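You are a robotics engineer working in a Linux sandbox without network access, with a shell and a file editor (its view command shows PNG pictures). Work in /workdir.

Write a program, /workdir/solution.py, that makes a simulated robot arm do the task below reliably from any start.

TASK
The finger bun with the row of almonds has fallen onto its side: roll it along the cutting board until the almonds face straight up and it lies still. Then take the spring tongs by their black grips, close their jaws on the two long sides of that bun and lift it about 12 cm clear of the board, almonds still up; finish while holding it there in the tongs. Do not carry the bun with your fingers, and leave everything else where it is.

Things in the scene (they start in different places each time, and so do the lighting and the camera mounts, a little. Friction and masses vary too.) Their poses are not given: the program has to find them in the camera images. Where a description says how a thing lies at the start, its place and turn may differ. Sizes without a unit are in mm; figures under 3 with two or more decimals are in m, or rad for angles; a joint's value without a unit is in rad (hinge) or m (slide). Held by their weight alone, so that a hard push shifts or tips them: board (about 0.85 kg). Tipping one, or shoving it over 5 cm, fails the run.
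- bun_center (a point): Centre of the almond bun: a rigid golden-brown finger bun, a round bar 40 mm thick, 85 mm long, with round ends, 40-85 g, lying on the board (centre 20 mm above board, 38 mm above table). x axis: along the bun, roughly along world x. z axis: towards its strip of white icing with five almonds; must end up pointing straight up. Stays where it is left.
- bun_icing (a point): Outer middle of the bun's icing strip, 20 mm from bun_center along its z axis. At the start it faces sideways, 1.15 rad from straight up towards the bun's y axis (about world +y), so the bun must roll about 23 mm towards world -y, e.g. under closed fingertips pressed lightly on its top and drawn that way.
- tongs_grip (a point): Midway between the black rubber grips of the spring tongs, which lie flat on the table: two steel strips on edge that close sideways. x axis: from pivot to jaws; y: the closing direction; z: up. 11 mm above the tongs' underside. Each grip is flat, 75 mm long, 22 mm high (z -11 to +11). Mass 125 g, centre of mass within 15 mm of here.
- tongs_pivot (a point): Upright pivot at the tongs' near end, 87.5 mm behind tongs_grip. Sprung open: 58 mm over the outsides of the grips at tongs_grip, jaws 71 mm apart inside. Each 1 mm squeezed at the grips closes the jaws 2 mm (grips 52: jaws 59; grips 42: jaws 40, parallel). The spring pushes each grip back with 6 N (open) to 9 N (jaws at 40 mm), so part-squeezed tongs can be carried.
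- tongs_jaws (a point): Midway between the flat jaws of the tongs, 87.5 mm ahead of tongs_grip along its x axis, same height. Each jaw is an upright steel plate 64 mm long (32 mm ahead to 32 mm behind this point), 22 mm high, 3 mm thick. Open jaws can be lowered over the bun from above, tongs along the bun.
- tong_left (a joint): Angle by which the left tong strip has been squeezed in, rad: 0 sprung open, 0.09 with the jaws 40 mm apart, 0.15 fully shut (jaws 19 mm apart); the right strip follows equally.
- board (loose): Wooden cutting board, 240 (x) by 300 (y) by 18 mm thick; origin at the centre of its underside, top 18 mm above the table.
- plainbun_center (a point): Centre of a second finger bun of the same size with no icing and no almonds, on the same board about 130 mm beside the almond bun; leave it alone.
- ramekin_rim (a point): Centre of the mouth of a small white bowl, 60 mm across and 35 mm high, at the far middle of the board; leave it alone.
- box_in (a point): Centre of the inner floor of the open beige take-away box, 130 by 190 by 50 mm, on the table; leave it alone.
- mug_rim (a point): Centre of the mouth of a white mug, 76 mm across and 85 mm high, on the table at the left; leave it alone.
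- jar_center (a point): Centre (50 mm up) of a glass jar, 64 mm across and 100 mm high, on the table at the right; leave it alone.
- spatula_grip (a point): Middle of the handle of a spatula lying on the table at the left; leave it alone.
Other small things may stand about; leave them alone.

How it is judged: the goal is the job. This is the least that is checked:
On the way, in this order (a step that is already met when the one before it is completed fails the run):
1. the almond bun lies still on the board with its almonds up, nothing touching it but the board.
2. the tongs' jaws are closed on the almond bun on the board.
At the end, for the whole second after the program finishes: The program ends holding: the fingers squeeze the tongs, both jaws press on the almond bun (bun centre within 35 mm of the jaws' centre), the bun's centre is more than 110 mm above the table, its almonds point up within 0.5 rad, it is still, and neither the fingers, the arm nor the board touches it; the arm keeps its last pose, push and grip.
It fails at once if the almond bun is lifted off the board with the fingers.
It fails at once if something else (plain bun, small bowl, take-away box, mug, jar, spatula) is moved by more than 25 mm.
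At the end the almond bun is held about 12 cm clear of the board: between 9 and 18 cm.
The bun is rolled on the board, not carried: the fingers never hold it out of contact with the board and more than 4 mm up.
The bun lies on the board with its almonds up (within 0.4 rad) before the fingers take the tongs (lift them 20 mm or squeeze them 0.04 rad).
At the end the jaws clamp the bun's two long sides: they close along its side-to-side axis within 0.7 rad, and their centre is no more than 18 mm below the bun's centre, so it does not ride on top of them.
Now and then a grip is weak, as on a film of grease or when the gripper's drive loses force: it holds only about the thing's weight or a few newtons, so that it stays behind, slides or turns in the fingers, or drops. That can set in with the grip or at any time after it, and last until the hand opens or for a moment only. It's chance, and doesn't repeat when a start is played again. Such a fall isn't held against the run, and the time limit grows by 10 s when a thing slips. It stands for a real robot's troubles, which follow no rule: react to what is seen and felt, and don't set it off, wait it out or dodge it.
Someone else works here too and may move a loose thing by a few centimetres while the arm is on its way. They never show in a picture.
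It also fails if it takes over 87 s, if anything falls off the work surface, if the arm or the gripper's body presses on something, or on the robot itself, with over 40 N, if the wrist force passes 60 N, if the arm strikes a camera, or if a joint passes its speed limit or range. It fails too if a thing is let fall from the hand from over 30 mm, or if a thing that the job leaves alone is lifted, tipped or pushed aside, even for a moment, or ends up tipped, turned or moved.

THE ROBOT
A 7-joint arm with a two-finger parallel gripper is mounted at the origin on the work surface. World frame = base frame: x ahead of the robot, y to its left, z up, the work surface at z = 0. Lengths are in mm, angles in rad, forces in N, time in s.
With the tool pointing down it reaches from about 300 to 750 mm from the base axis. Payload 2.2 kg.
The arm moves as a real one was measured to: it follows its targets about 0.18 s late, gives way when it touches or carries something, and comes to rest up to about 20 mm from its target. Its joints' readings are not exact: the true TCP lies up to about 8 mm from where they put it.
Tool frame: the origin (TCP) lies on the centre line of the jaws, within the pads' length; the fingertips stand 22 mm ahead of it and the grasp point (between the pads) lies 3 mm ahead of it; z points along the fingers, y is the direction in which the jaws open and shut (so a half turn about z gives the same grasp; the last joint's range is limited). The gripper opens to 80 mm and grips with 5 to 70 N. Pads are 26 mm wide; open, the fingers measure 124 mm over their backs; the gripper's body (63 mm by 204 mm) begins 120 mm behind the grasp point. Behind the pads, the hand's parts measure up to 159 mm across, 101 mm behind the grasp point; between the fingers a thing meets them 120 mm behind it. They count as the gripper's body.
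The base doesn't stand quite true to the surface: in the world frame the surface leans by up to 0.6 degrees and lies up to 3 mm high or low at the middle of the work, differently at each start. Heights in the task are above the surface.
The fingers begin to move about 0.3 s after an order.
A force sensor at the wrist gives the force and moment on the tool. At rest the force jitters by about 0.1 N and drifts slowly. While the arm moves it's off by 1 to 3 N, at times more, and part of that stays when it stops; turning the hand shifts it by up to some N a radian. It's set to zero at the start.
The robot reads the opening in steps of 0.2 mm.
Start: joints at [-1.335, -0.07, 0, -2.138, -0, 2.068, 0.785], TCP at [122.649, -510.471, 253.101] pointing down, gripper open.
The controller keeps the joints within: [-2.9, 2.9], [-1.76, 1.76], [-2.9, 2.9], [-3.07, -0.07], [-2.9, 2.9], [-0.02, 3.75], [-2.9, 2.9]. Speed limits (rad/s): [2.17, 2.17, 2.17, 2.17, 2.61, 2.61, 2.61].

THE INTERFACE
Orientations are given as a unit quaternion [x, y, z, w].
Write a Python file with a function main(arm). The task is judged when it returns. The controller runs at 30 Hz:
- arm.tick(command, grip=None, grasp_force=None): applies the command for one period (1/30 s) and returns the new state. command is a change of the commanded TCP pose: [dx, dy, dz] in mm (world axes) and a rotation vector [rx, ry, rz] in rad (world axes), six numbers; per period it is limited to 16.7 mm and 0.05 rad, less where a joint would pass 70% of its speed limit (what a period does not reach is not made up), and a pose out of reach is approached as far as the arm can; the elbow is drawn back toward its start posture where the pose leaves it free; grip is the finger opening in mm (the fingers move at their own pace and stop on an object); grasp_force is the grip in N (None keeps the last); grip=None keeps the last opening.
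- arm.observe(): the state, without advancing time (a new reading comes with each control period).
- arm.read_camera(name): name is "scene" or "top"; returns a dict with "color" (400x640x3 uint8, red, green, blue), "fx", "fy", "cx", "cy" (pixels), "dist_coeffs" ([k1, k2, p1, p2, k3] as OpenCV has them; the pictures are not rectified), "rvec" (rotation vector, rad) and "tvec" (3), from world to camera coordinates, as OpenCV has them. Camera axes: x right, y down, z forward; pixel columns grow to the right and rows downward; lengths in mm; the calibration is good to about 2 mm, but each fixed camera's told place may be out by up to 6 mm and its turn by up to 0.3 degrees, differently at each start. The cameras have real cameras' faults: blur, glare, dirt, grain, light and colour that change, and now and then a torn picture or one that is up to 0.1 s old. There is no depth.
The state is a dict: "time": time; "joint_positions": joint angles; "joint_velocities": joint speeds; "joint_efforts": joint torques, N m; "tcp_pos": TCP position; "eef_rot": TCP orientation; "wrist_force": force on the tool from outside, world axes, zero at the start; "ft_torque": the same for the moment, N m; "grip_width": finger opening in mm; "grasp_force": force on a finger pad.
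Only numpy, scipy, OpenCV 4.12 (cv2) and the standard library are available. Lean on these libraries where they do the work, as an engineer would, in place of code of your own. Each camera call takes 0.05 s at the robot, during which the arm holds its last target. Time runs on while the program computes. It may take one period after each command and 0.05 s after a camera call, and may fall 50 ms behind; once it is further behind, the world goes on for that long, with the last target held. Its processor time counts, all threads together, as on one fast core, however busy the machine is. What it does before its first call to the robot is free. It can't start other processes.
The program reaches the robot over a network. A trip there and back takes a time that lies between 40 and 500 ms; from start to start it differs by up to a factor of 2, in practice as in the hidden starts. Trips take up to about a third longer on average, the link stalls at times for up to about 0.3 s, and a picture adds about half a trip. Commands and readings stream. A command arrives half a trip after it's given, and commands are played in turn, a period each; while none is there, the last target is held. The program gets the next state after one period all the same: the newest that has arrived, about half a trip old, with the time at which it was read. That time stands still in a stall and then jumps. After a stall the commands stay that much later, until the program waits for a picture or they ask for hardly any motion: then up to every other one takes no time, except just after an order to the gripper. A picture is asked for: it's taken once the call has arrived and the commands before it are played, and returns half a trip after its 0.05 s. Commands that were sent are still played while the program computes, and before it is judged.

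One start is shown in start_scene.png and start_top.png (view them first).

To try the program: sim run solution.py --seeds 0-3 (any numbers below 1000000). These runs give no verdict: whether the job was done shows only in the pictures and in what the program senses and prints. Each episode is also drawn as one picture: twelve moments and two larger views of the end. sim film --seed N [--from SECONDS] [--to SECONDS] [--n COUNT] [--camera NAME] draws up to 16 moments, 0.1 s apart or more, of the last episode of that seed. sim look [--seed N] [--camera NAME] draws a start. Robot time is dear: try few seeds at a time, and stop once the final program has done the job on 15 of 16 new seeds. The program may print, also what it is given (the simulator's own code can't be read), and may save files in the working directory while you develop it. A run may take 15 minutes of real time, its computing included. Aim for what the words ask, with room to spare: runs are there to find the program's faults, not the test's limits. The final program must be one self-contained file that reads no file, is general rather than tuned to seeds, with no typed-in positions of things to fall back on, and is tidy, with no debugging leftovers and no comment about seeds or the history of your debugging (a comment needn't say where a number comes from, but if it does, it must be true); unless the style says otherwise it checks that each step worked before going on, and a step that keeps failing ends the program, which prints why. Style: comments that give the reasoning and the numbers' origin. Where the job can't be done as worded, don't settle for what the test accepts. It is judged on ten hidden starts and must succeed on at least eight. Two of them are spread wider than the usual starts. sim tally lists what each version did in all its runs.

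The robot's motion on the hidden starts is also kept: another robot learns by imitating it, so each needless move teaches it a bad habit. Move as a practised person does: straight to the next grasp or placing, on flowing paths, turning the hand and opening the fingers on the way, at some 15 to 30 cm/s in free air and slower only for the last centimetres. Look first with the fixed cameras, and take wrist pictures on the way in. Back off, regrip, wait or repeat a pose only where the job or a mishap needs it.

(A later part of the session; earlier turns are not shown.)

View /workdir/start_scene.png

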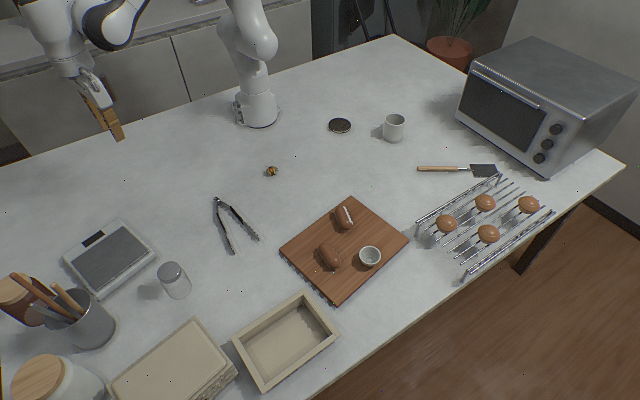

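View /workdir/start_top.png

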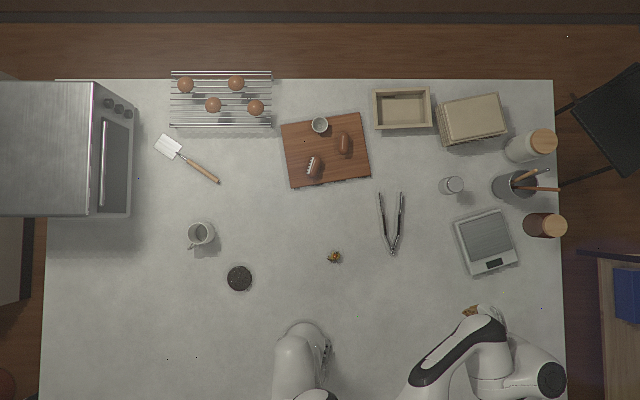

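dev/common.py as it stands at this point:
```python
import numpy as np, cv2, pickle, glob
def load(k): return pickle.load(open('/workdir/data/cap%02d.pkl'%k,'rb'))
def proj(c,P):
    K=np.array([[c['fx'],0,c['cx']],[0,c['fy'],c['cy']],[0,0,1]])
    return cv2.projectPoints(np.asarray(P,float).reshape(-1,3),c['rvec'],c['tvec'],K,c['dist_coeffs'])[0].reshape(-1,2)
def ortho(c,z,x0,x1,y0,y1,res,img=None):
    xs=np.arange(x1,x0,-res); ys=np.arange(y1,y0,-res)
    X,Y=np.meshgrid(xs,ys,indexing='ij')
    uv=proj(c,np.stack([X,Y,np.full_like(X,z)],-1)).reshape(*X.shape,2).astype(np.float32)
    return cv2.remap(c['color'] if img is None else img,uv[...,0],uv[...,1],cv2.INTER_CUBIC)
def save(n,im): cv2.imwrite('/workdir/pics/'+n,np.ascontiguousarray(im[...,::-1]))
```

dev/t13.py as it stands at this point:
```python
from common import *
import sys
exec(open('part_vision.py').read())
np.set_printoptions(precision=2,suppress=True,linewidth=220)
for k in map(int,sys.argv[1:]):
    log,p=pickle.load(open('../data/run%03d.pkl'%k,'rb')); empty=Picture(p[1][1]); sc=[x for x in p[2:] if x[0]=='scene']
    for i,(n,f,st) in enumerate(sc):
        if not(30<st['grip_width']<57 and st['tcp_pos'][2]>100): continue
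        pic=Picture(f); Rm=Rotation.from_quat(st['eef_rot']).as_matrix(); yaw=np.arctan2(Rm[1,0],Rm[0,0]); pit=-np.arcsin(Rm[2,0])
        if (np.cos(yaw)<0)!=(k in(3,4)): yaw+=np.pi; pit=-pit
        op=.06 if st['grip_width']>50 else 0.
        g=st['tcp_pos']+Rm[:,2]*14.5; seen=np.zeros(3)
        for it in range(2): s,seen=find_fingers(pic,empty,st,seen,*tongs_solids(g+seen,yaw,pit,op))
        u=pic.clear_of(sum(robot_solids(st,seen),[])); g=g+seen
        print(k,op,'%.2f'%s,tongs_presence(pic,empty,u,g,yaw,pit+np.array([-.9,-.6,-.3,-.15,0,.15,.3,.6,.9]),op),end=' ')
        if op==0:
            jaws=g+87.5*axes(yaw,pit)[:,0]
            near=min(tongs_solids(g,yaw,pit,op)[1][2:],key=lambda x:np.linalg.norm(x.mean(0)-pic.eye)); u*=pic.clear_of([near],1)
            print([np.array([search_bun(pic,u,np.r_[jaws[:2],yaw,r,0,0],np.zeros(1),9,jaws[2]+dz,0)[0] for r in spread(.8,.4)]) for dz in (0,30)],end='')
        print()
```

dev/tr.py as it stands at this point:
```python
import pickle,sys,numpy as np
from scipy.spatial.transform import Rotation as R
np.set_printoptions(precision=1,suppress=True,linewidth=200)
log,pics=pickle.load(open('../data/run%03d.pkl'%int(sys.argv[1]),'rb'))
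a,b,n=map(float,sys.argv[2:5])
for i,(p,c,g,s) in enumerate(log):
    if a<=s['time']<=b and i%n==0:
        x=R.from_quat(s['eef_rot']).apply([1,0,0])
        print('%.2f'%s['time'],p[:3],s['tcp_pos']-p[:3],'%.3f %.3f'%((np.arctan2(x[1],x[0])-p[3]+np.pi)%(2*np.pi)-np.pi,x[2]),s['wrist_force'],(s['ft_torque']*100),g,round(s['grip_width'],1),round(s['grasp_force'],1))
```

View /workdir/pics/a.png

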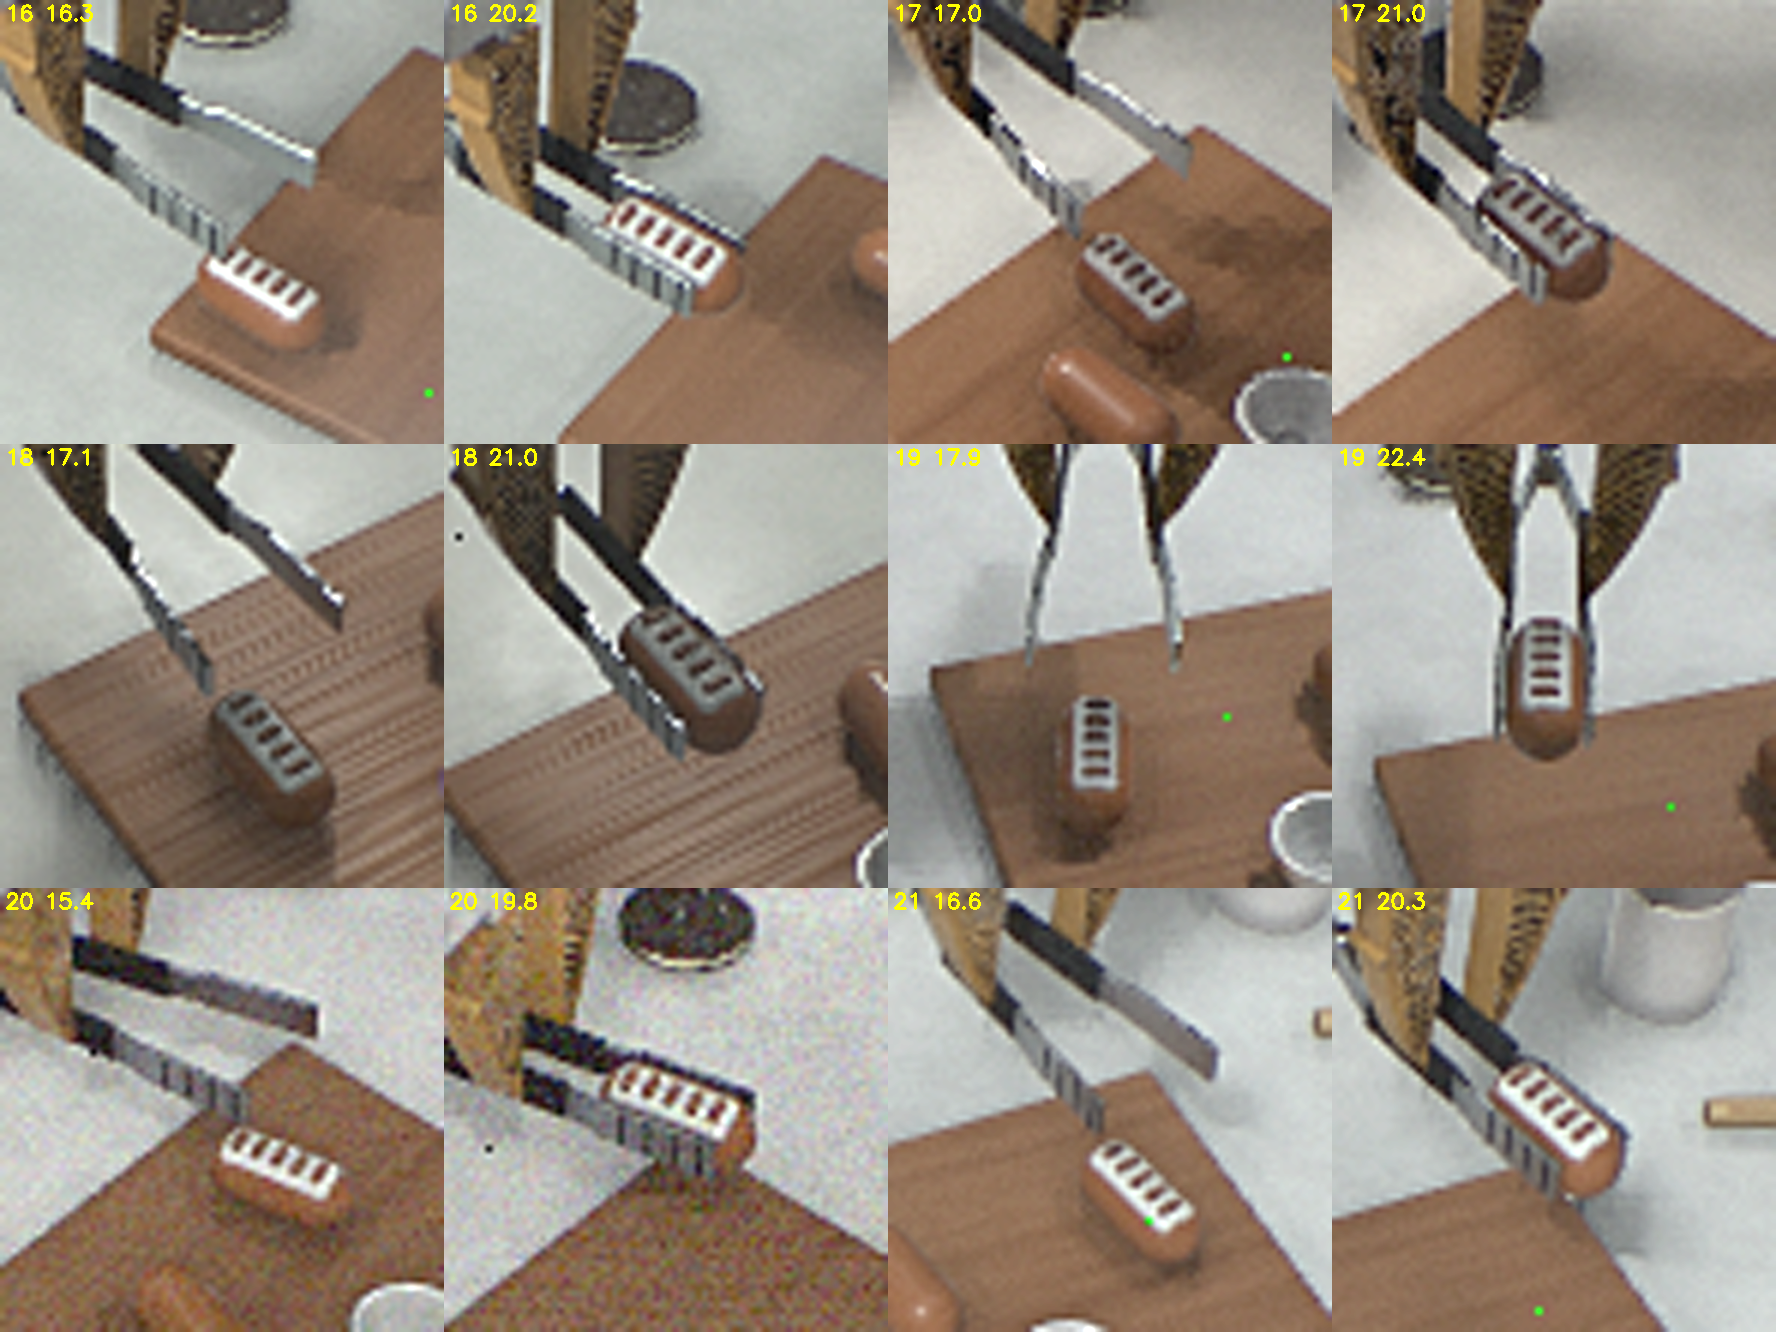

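```bash
cd /workdir/dev; cat > t14.py <<'E'
from common import *
import sys
exec(open('part_vision.py').read())
np.set_printoptions(precision=1,suppress=True,linewidth=220)
ims=[]
for k in map(int,sys.argv[1:]):
    log,p=pickle.load(open('../data/run%03d.pkl'%k,'rb')); empty=Picture(p[1][1]); sc=[x for x in p[2:] if x[0]=='scene']
    out=[]
    for i,(n,f,st) in enumerate(sc):
        pic=Picture(f); Rm=Rotation.from_quat(st['eef_rot']).as_matrix(); yaw=np.arctan2(Rm[1,0],Rm[0,0]); pit=-np.arcsin(Rm[2,0])
        if np.cos(yaw)<0: yaw+=np.pi; pit=-pit
        op=.06 if st['grip_width']>50 else 0.
        g=st['tcp_pos']+Rm[:,2]*14.5; held=30<st['grip_width']<57
        seen=np.zeros(3)
        for it in range(2): s,seen=find_fingers(pic,empty,st,seen,*(tongs_solids(g+seen,yaw,pit,op) if held else ()))
        out.append('%.2f %s'%(s,pic.R[:2]@seen))
        if i ==0:
            pix=np.round(pic.project(g))-[0,8]; im=crop(pic.rgb,pix,26); im=cv2.resize(np.uint8(np.clip(im*230/np.percentile(im,98),0,255)),None,fx=5,fy=5,interpolation=cv2.INTER_CUBIC)
            am=cv2.resize(np.uint8(np.clip(change_since(empty,pic,pix,26)*300,0,255)),None,fx=5,fy=5,interpolation=cv2.INTER_CUBIC); am=np.dstack([am]*3)
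            for x in robot_solids(st,seen)[0]:
              for q in (im,am):  cv2.polylines(q,[cv2.convexHull(np.int32((pic.project(x)-pix+26.5)*5))],True,(0,255,0))
            cv2.putText(im,str(k),(5,20),0,.7,(255,255,0),2)
            ims+=[im,am]
    print(k,*out,sep=' | ')
while len(ims)%6: ims.append(ims[0]*0)
save('a.png',np.vstack([np.hstack(ims[i:i+6]) for i in range(0,len(ims),6)]))
E
python3 t14.py 0 1 6 7 8 11 12 13 14 16 17 18 19 20 21
```

View /workdir/pics/a.png

```text
0 | 0.85 [-5.8 -2.3] | 0.91 [ 0.8 -0.8] | 0.94 [-4.8  0.1] | 0.60 [-6.2 -0.7] | 0.88 [-4.6  1.5]
1 | 0.79 [-4.2 -1.2] | 0.93 [ 3.8 -2.3] | 0.94 [-1.9  1.5] | 0.78 [-2.5 -0.7] | 0.92 [-1.8  2.2]
6 | 0.70 [-4.4 -8.3] | 0.88 [ 2.2 -8.7] | 0.88 [-1.9 -8.3] | 0.93 [-5.4 -7.2]
7 | 0.81 [-3.4 -0.9] | 0.92 [ 1.5 -1.4] | 0.92 [-2.3  6. ] | 0.90 [-0.5  5.7]
8 | 0.92 [-3.5 -7.5] | 0.95 [ 2.  -7.9] | 0.85 [-2.9 -7.8] | 0.85 [-4.8 -6.3]
11 | 0.80 [-2.7 -5.2] | 0.97 [ 4.3 -5.3] | 0.88 [ 3.1 -5.2] | 0.66 [-0.2 -8.9] | 0.61 [-0.2 -6.8] | 0.91 [ 1.1 -4.4]
12 | 0.94 [-3.9  2.1] | 0.94 [ 4.3 -0.7] | 0.83 [-0.9  1.2] | 0.83 [-1.4 -1.4] | 0.79 [-1.8 -0.4] | 0.81 [-2.   0.7]
13 | 0.96 [-4.7  0.2] | 0.86 [ 0.4 -6.5] | 0.84 [-2.5 -0.9] | 0.76 [-3.3 -4.7] | 0.79 [-4.2 -3.2] | 0.81 [-1.7 -1.1]
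14 | 0.92 [-2.3  7.3] | 0.87 [5.4 2.6] | 0.88 [-2.7  9.2] | 0.89 [-1.2  6.8] | 0.92 [-0.9  6.7] | 0.90 [-0.9  8.1]
16 | 0.80 [-5.9 -5. ] | 0.96 [ 2.9 -0.3] | 0.92 [-0.8  5.4] | 0.91 [-0.3  5.6]
17 | 0.82 [-10.   -7.7] | 0.91 [-2.8 -3.4] | 0.84 [-8.5 -3.2] | 0.75 [-8.  -3.3]
18 | 0.86 [ 2.1 -1.1] | 0.96 [ 8.5 -3.7] | 0.93 [ 5.4 -1.6] | 0.92 [ 4.5 -0.5]
19 | 0.81 [-4.4 -2.8] | 0.96 [ 3.3 -4.3] | 0.91 [-3.8  1. ] | 0.85 [-2.9 -0.5]
20 | 0.91 [-1.4 -3.8] | 0.94 [ 5.2 -5.2] | 0.93 [ 0.1 -5.2] | 0.93 [ 0.  -5.2]
21 | 0.95 [-4.2 -1.6] | 0.96 [ 3.1 -2. ] | 0.90 [-1.7  1.1] | 0.90 [-2.6  2.7]
```

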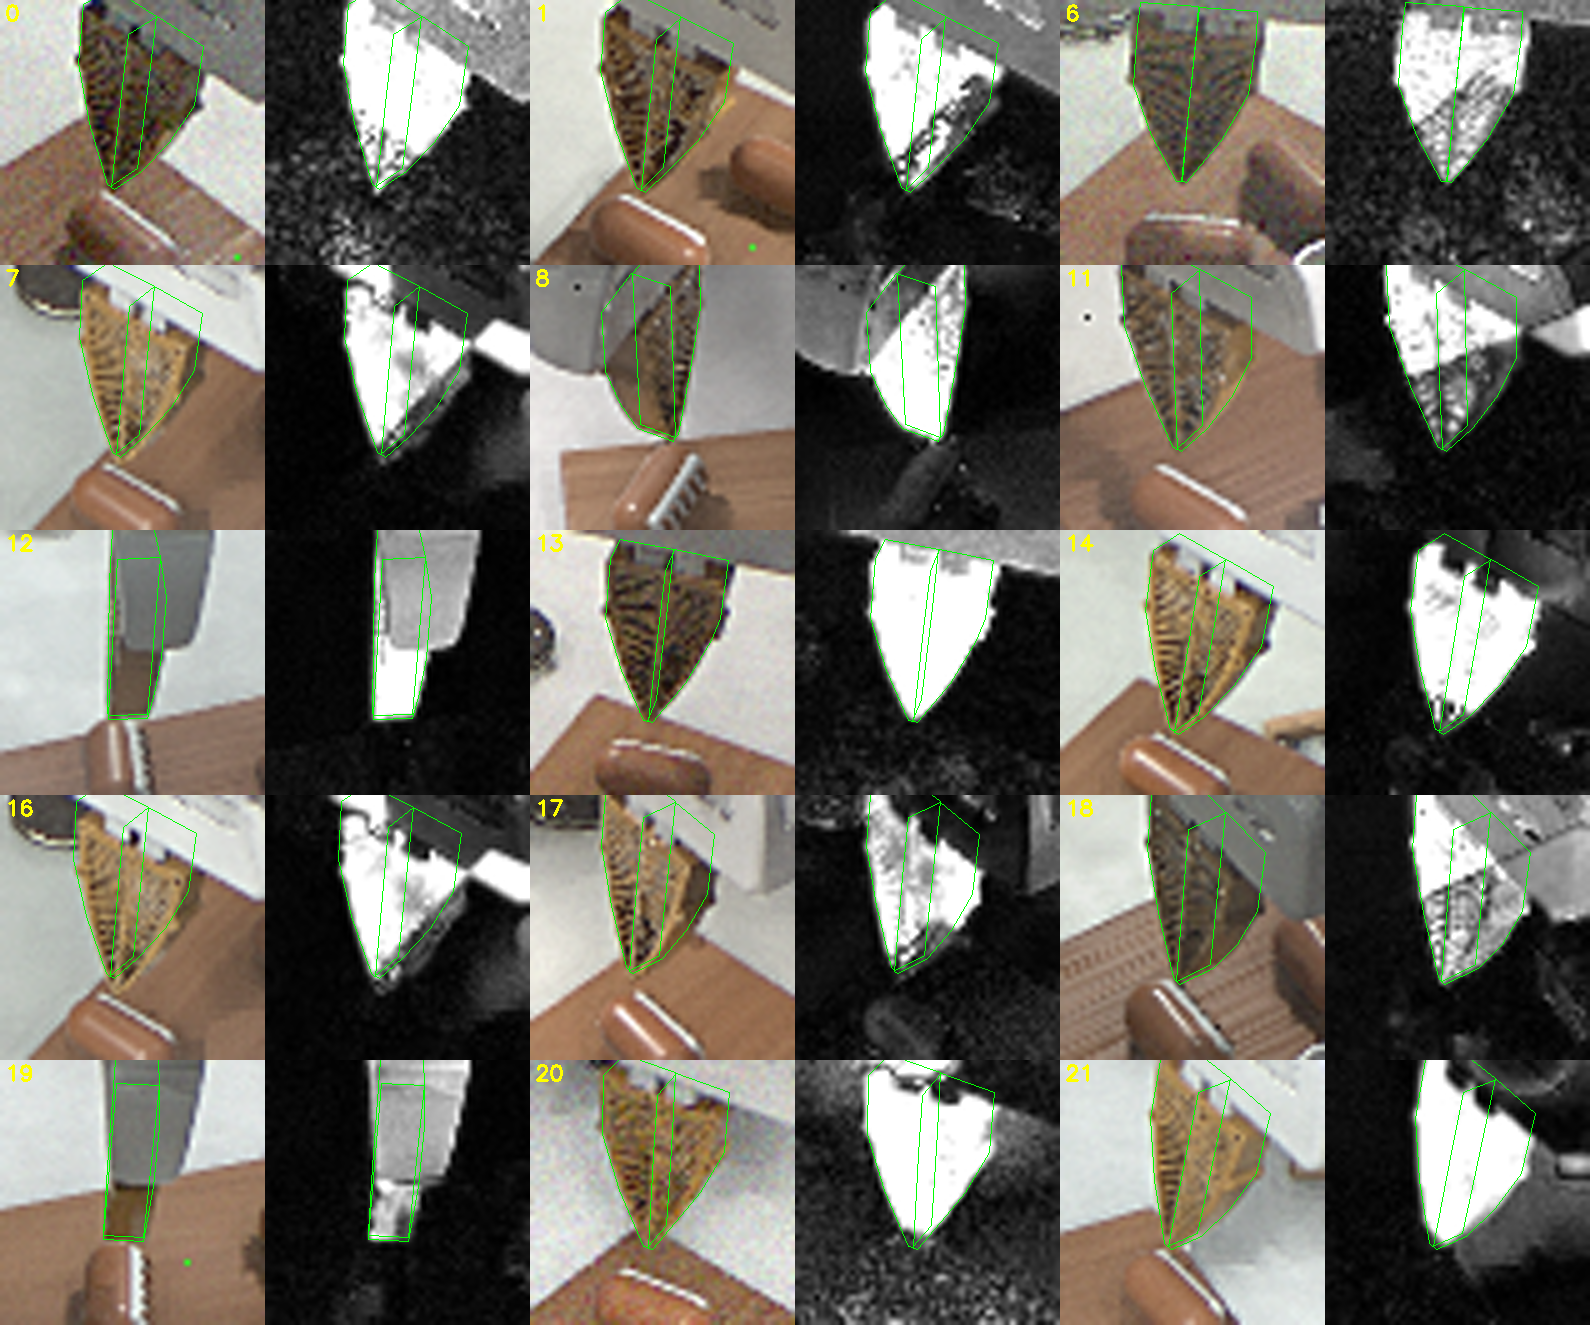

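```bash
cd /workdir/dev; for c in 0.4 0.3; do sed "s/exec(open('part_vision.py').read())/exec(open('part_vision.py').read().replace('0.15, 0.55','0.15, $c'))/" t14.py > t15.py; echo cap $c; python3 t15.py 0 1 6 7 8 11 12 13 14 16 17 18 19 20 21; done; python3 tr.py 16 15.5 21 4; cat tune.py armsim.py
```

```text
cap 0.4
0 | 0.84 [-6.  -1.8] | 0.90 [ 0.9 -0.4] | 0.93 [-4.8  0.3] | 0.59 [-6.2 -0.3] | 0.88 [-4.2  1.9]
1 | 0.84 [-4.1  0. ] | 0.95 [ 3.8 -2. ] | 0.95 [-1.2  2.4] | 0.75 [-2.2 -0.6] | 0.92 [-1.2  2.8]
6 | 0.70 [-4.4 -8.3] | 0.90 [ 2.3 -8.5] | 0.88 [-1.7 -8. ] | 0.93 [-4.4 -7. ]
7 | 0.84 [-2.9  4. ] | 0.94 [ 1.7 -0.5] | 0.93 [-2.   6.4] | 0.91 [-0.3  6.3]
8 | 0.91 [-3.4 -7.3] | 0.95 [ 2.2 -7.8] | 0.83 [-3.1 -7. ] | 0.83 [-4.9 -5.9]
11 | 0.80 [-2.7 -5.2] | 0.97 [ 4.4 -5. ] | 0.89 [ 3.4 -4.7] | 0.69 [ 0.3 -8.6] | 0.62 [ 0.1 -6.8] | 0.92 [ 2.  -3.3]
12 | 0.92 [-4.1  2.5] | 0.97 [ 4.4 -0.3] | 0.88 [-0.9  1.5] | 0.79 [-1.5 -0.6] | 0.74 [-1.8  0.2] | 0.82 [-2.2  1.7]
13 | 0.95 [-4.9  1. ] | 0.88 [ 0.8 -5.4] | 0.88 [-2.1 -0.8] | 0.73 [-3.2 -4.8] | 0.74 [-4.3 -3.1] | 0.88 [-1.5 -0.8]
14 | 0.92 [-2.7  8.2] | 0.87 [5.6 3.2] | 0.87 [-2.7  9.4] | 0.88 [-1.1  7.1] | 0.92 [-0.7  7.1] | 0.88 [-0.8  8.4]
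16 | 0.84 [-3.6  4.4] | 0.96 [ 3.2 -0.1] | 0.92 [-0.6  5.8] | 0.92 [0.  6.1]
17 | 0.84 [-10.   -6.1] | 0.92 [-2.7 -3.1] | 0.83 [-8.4 -2.7] | 0.79 [-7.9 -2.3]
18 | 0.91 [ 2. -1.] | 0.97 [ 8.7 -3.6] | 0.93 [ 5.4 -1.2] | 0.91 [ 4.7 -0.3]
19 | 0.84 [-4.1 -2.7] | 0.97 [ 3.5 -4.1] | 0.91 [-3.9  1.6] | 0.85 [-3.1  0.2]
20 | 0.89 [-1.4 -3. ] | 0.93 [ 5.5 -4.8] | 0.92 [ 0.4 -4.9] | 0.93 [ 0.3 -5. ]
21 | 0.95 [-4.9 -0.4] | 0.96 [ 3.1 -1.6] | 0.87 [-1.4  1.7] | 0.88 [-2.6  3.1]
cap 0.3
0 | 0.81 [-6.3 -1.4] | 0.89 [ 1.1 -0.1] | 0.92 [-4.7  0.5] | 0.56 [-5.9 -0.2] | 0.88 [-4.2  2.2]
1 | 0.87 [-4.1  0.5] | 0.95 [ 3.9 -1.7] | 0.94 [-0.9  2.5] | 0.72 [-1.9 -0.4] | 0.92 [-0.9  3.1]
6 | 0.73 [-4.4 -8. ] | 0.92 [ 2.4 -8.1] | 0.87 [-1.3 -7.8] | 0.94 [-4.4 -6.8]
7 | 0.87 [-2.7  5.4] | 0.93 [1.9 0.2] | 0.92 [-1.8  6.6] | 0.90 [0.  6.7]
8 | 0.88 [-3.2 -7.2] | 0.96 [ 2.4 -7.7] | 0.79 [-3.3 -6.1] | 0.80 [-5.1 -5.3]
11 | 0.80 [-2.7 -5.2] | 0.98 [ 4.5 -4.8] | 0.88 [ 3.6 -4.4] | 0.70 [ 0.8 -8.3] | 0.64 [ 0.6 -6.7] | 0.92 [ 2.3 -3.1]
12 | 0.91 [-4.3  3. ] | 0.98 [4.4 0. ] | 0.90 [-1.   2.1] | 0.75 [-1.6 -0.2] | 0.70 [-1.8  1. ] | 0.80 [-2.3  2.9]
13 | 0.94 [-5.2  1.4] | 0.91 [ 1.1 -4.6] | 0.88 [-1.4 -0.4] | 0.71 [-3.1 -4.9] | 0.67 [-3.8 -3.5] | 0.90 [-1.5 -0.1]
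14 | 0.92 [-2.9  9. ] | 0.86 [5.8 3.7] | 0.84 [-2.6  9.6] | 0.86 [-1.   7.2] | 0.91 [-0.5  7.2] | 0.86 [-0.7  8.9]
16 | 0.87 [-3.3  6.4] | 0.96 [3.4 0.3] | 0.90 [-0.5  6.2] | 0.90 [0.2 6.7]
17 | 0.86 [-10.   -4.4] | 0.92 [-2.6 -3. ] | 0.79 [-8.3 -2.1] | 0.79 [-7.9 -1.6]
18 | 0.93 [ 1.9 -0.3] | 0.98 [ 9.5 -2.7] | 0.92 [ 5.5 -1. ] | 0.90 [4.8 0.2]
19 | 0.87 [-3.8 -2.3] | 0.98 [ 3.7 -4. ] | 0.91 [-4.   2.6] | 0.83 [-3.1  0.8]
20 | 0.87 [-1.6 -2.7] | 0.93 [ 5.7 -4.5] | 0.90 [ 0.7 -4.7] | 0.91 [ 0.4 -4.9]
21 | 0.94 [-5.1  0.3] | 0.96 [ 3.2 -1.5] | 0.83 [-1.3  2.1] | 0.85 [-2.7  3.6]
15.56 [394.7  39.6 139. ] [ 11.3 -10.3   1.6] 0.064 -0.009 [-0.2  1.3 -1.8] [18.8 15.3 -2.6] 55.0 55.1 5.7
15.69 [394.7  39.6 139. ] [2.1 1.  2.5] 0.026 -0.006 [-0.5  0.9 -0.8] [18.1 17.3 -2.1] 55.0 55.1 5.7
15.82 [394.7  39.6 139. ] [-0.6  0.7  2.8] 0.014 -0.002 [-0.3 -0.4 -1.1] [ 1.5 14.6 -2.4] 55.0 55.1 5.7
15.95 [394.7  39.6 139. ] [-0.2 -1.6  2.8] 0.007 -0.001 [-0.2 -0.7 -1. ] [-2.6  4.5  0.1] 55.0 55.1 5.7
16.38 [394.7  39.6 139. ] [ 0.1 -2.1  2.8] 0.002 0.002 [ 0.6 -0.5 -0.6] [ 1.6  9.6 -1.2] 55.0 55.1 5.7
16.53 [395.5  40.1 137.3] [-0.7 -2.5  4.5] 0.002 0.002 [ 0.4 -0.3 -0.8] [-1.9  9.2 -1. ] 55.0 55.1 5.7
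16.65 [400.4  43.2 126.5] [-5.6 -5.6 15.2] 0.001 0.002 [ 0.4 -0.4 -0.7] [-1.6  8.3 -0.6] 55.0 55.1 5.7
16.80 [407.4  47.6 110. ] [-11.7  -8.9  30.9] -0.002 0.004 [ 0.2 -0.6 -0.3] [-4.2 13.1 -2.3] 55.0 55.1 5.7
16.93 [410.4  49.5  98.2] [-11.4  -8.   37.7] -0.004 0.010 [ 0.4 -0.8  0.5] [-2.  12.8 -1.1] 55.0 55.1 5.7
17.07 [410.6  49.6  89.9] [-6.5 -4.7 31.8] -0.002 0.014 [ 0.3 -1.2 -0.7] [ 0.7 10.5 -0.6] 55.0 55.1 5.7
17.19 [410.6  49.6  81.9] [-3.6 -1.8 25.1] -0.000 0.009 [ 1.   0.2 -1.4] [ 2.8  9.6 -1.2] 55.0 55.1 5.7
17.32 [410.6  49.6  73.9] [-1.9 -0.9 21.1] 0.000 0.004 [ 0.4  0.2 -1.6] [ 0.1  6.4 -0.6] 55.0 55.1 5.7
17.47 [410.6  49.6  65.9] [-0.7 -1.6 20.2] 0.000 0.003 [-0.3 -0.6 -0.9] [-1.4 10.8 -0.7] 55.0 55.1 5.7
17.60 [410.6  49.6  59.4] [ 0.4 -2.  19.8] -0.000 0.004 [ 0.4 -0.6 -1. ] [-1.3 10.8 -1.8] 55.0 55.1 5.7
17.73 [410.6  49.6  57.1] [ 1.2 -1.8 14.8] -0.001 0.005 [ 0.  -0.9 -1.6] [-1.2  6.1 -0.6] 55.0 55.1 5.7
17.86 [410.6  49.6  57. ] [ 1.2 -1.5  7.9] -0.001 0.004 [-0.9 -0.5 -1.2] [-0.4  8.6  1.2] 30.0 55.1 5.7
17.98 [410.6  49.6  57. ] [ 0.8 -1.5  2.8] -0.001 0.002 [ 0.5 -0.5 -0.5] [-0.   9.2 -2.4] 30.0 55.1 5.7
18.13 [410.6  49.6  57. ] [ 0.4 -1.4  0.9] -0.001 0.000 [ 0.  -0.4 -1.2] [-2.3 11.2 -0.9] 30.0 55.1 5.7
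18.26 [410.6  49.6  57. ] [ 0.4 -1.3  0.9] -0.001 0.000 [-0.1 -0.2 -1. ] [-3.2 13.  -0.2] 30.0 54.0 6.0
18.39 [410.6  49.6  57. ] [ 0.3 -1.1  0.9] -0.000 0.000 [-0.  -0.3 -1. ] [-0.4 13.2 -1.4] 30.0 42.7 8.3
18.53 [410.6  49.6  57. ] [ 0.3 -1.1  0.9] -0.001 0.000 [-0.1 -0.2 -0.9] [1.  9.3 1.2] 30.0 39.4 45.0
18.65 [410.6  49.6  59.3] [ 0.3 -1.1 -1.3] -0.001 0.000 [ 0.  -0.5 -1. ] [1.3 8.2 0.5] 30.0 39.4 45.0
18.80 [410.6  49.6  69.9] [  0.3  -1.1 -12. ] -0.001 0.000 [ 0.1 -0.4 -0.9] [-2.3 11.  -0.8] 30.0 39.4 45.0
18.93 [410.6  49.6  89. ] [  0.4  -1.1 -30.9] -0.001 0.001 [ 0.3 -0.5 -1.4] [-0.9 17.  -1.9] 30.0 39.4 45.0
19.07 [410.6  49.6 110.3] [ -0.4  -1.5 -48.3] -0.001 -0.003 [ 0.1 -0.4 -3. ] [-2.1 17.5 -3.2] 30.0 39.4 45.0
19.20 [410.6  49.6 131.7] [ -0.6  -2.2 -55.6] -0.001 -0.010 [-0.5  0.7 -2.8] [-4.3 17.3 -0.9] 30.0 39.4 45.0
19.33 [410.6  49.6 152.7] [  1.7  -2.7 -54.2] -0.001 -0.011 [ 1.5  0.9 -1.3] [-3.6 10.9 -2.6] 30.0 39.4 45.0
19.46 [410.6  49.6 169.2] [  2.7  -3.2 -48.1] -0.001 -0.008 [ 1.   0.1 -1.3] [-3.4  9.5 -2.1] 30.0 39.4 45.0
19.60 [410.6  49.6 176.2] [  1.1  -3.8 -31.5] -0.002 -0.007 [ 0.7 -0.1 -1.7] [-1.4 14.3 -2.6] 30.0 39.4 45.0
19.73 [410.6  49.6 177. ] [  0.5  -4.  -13.1] -0.002 -0.004 [ 0.7 -0.5 -1. ] [-1.  18.3 -2.6] 30.0 39.4 45.0
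19.85 [410.6  49.6 177. ] [ 0.9 -3.8 -2. ] -0.002 0.000 [ 0.5 -0.3 -1.2] [-0.5 12.5 -0.7] 30.0 39.4 45.0
import sys,itertools
from armsim import *
src=open('part_vision.py').read()+open('part_arm.py').read()
src=src.replace("error -= 0.15 * at_tcp @ self.state[\"joint_velocities\"]","v=self.state['joint_velocities']; error -= G['pred'] * at_tcp @ v; inv=np.linalg.pinv(at_tcp); nul=v-inv@at_tcp@v")
src=src.replace("0.85 * FRICTION * np.tanh(np.linalg.pinv(at_tcp) @ error / 0.003)","G['f'] * FRICTION * np.tanh(inv @ error / G['e0']+nul*G['nul'])").replace("self.lead += 0.3 *","self.lead += G['sm'] *")
exec(src)
np.set_printoptions(precision=1,suppress=True,linewidth=200)
q0=np.array([-1.335,-0.0706,0,-2.1417,0,2.068,0.785])
def scen(i):
    rng=np.random.default_rng(i); P=dict(P0,tf=.18,ar=1.6,m=6.5,ds=.9,al=.035,din=2+i%2,dout=2,fr=FR*rng.uniform(.9,1.15,7),bi=BI+rng.normal(0,.1,7))
    h=Hand(Sim(q0,P)); b=np.array([rng.uniform(450,630),rng.uniform(-60,200)]); E=[];T=[]
    def visit(goal,hz,z,speed,back=0):
        h.move([(np.r_[h.pose[:2],max(115,h.pose[2]),h.pose[3:]],160),(np.r_[goal[:2]-[back,0],hz,goal[2],0],270)]); t=h.arm.t;h.settle();T.append(h.arm.t-t)
        for _ in range(10): h.arm.tick(np.zeros(6))
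        h.state=h.arm.observe(); g=np.r_[goal[:2]+rng.normal(0,4,2),z,goal[2],0]
        h.move([(g+[0,0,40 if speed>30 else 20,0,0],160 if speed>30 else 100),(g,speed)],blend=.4); e=[h.position-g[:3]]
        for k in range(20):
            h.step(); e.append(h.position-g[:3])
        E.append(np.array(e)[[0,14,20]])
    visit(np.r_[b,-1.2],115,80,25); visit(np.r_[rng.uniform(440,580),rng.uniform(-400,-250),rng.uniform(-1.5,1.5)],115,28,60); visit(np.r_[b-[87,20],0],137,55,60,30)
    return np.array(E),np.mean(T)
C=eval(sys.argv[2])
for c in C[int(sys.argv[1])::4]:
    G=dict(zip(('f','e0','pred','nul','sm'),c)); r=[scen(i) for i in range(5)]; E=np.array([x[0] for x in r])
    print(c,'roll xy',np.sqrt((E[:,0,0,:2]**2).mean(0)),'tongs',np.sqrt((E[:,1,1:]**2).mean((0,1))),'clamp early',np.sqrt((E[:,2,0,:2]**2).mean(0)),'late',np.sqrt((E[:,2,1:]**2).mean((0,1))),'mean',E[:,2,1:].mean((0,1)),'settle %.2f'%np.mean([x[1] for x in r]),flush=True)
import numpy as np, pickle
from scipy.spatial.transform import Rotation as R
import kin
Kq=np.diag([40,30,50,25,35,25,10.]);Dq=np.diag([4,6,5,5,3,2,1.]);Kx=np.array([400]*3+[15]*3);Dx=np.array([37]*3+[2]*3)
FR=np.array([0.8,1.15,0.68,1.05,0.6,0.56,0.52]);BI=np.array([-0.4,-1.15,-0.17,1.05,-0.2,0.12,0])
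class Sim:
    def __init__(s,q,P):
        s.q=q.copy();s.qd=q.copy();s.v=np.zeros(7);s.P=P;s.t=0;s.buf=[];s.out=[];s.qf=q.copy()
        p,Rm,J=kin.fk(q,290.3);s.p=p;s.R=R.from_matrix(Rm);s.out=[s.state()]*P['dout'];s.f=np.zeros(7)
    def state(s):
        p,Rm,J=kin.fk(s.q,290.3)
        return dict(time=s.t,joint_positions=s.q.copy(),joint_velocities=s.v+np.random.randn(7)*.002,tcp_pos=p,eef_rot=R.from_matrix(Rm).as_quat(),wrist_force=np.zeros(3),grip_width=80,grasp_force=0)
    def observe(s): return s.out[0]
    def tick(s,c,grip=None,grasp_force=None):
        P=s.P; s.buf.append(np.array(c))
        c=s.buf.pop(0) if len(s.buf)>P['din'] else np.zeros(6)
        s.p=s.p+c[:3];s.R=R.from_rotvec(c[3:])*s.R
        pp,Rm,J=kin.fk(s.qd,290.3);Jp=np.linalg.pinv(J)
        s.qd=s.qd+Jp@np.r_[s.p-pp,(s.R*R.from_matrix(Rm).inv()).as_rotvec()]-P['al']*(np.eye(7)-Jp@J)[:,2]*s.qd[2]
        J=kin.fk(s.q,107)[2];J[:3]/=1000
        K=Kq+(J.T*Kx)@J;D=P['ds']*(Dq+(J.T*Dx)@J);M=np.diag([.3,.6,.3,.3,.1,.1,.08])*P['ar']+(J.T*np.array([P['m']]*3+[.02]*3))@J
        n=4;h=1/30/n;A=M+h*D+h*h*K;Ai=np.linalg.inv(A)
        for _ in range(n):
            s.qf+=(s.qd-s.qf)*min(1,h/P['tf'])
            v=Ai@(M@s.v+h*(K@(s.qf-s.q)-P['bi']))-h*Ai@s.f
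            for it in range(6):
                for j in range(7):
                    new=min(max(s.f[j]+v[j]/(h*Ai[j,j]),-P['fr'][j]),P['fr'][j]); v-=h*Ai[:,j]*(new-s.f[j]); s.f[j]=new
            s.v=v;s.q=s.q+h*v
        s.t+=1/30;s.out.append(s.state());s.out.pop(0);return s.out[0]
def replay(k,P,tmax=5.3):
    log,pics=pickle.load(open('../data/run%03d.pkl'%k,'rb')); S=Sim(pics[0][2]['joint_positions'],P);E=[];tt=[];pp=[];t0=None
    ps=[x[2]['time'] for x in pics[2:]]
    for i,(p,c,g,st) in enumerate(log):
        if st['time']>tmax or st['wrist_force'][2]>2.5 and st['tcp_pos'][2]<95: break
        if i and any(log[i-1][3]['time']<t<=st['time'] for t in ps):
            for _ in range(int((st['time']-log[i-1][3]['time'])*30)-1): S.tick(np.zeros(6))
        o=S.tick(c);E.append(np.r_[st['time'],o['tcp_pos']-p[:3],st['tcp_pos']-p[:3],np.linalg.norm(st['joint_velocities'])])
    return np.array(E)
P0=dict(din=2,dout=2,al=.02,ds=1,ar=1,m=4,tf=.04,bi=BI,fr=FR)
if __name__=='__main__':
    from scipy.optimize import least_squares
    np.set_printoptions(precision=2,suppress=True,linewidth=200)
    def mk(x): return dict(P0,ds=x[0],ar=x[1],m=x[2],tf=x[3],al=x[4],bi=BI+np.r_[x[5],x[6],x[5],x[7],0,0,0],fr=FR*np.r_[x[8],x[9],x[8],x[9],1,1,1])
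    def f(x):
        o=[]
        for k in (10,13,14,15):
            E=replay(k,mk(x),6.2); o.append(((E[:,1:4]-E[:,4:7])/(1+20*E[:,7:])).ravel())
        return np.concatenate(o)
    o=least_squares(f,[1,1,4,.06,.02,.01,.01,.01,1,1],diff_step=.03,max_nfev=12,loss='soft_l1',x_scale=[.2,.3,1,.02,.005,.1,.1,.1,.1,.1]);print(o.x,np.sqrt((o.fun**2).mean()))
    pickle.dump(mk(o.x),open('../data/P.pkl','wb'))
    for k in (14,15): print(replay(k,mk(o.x),6.6)[-60::4,:7])
```

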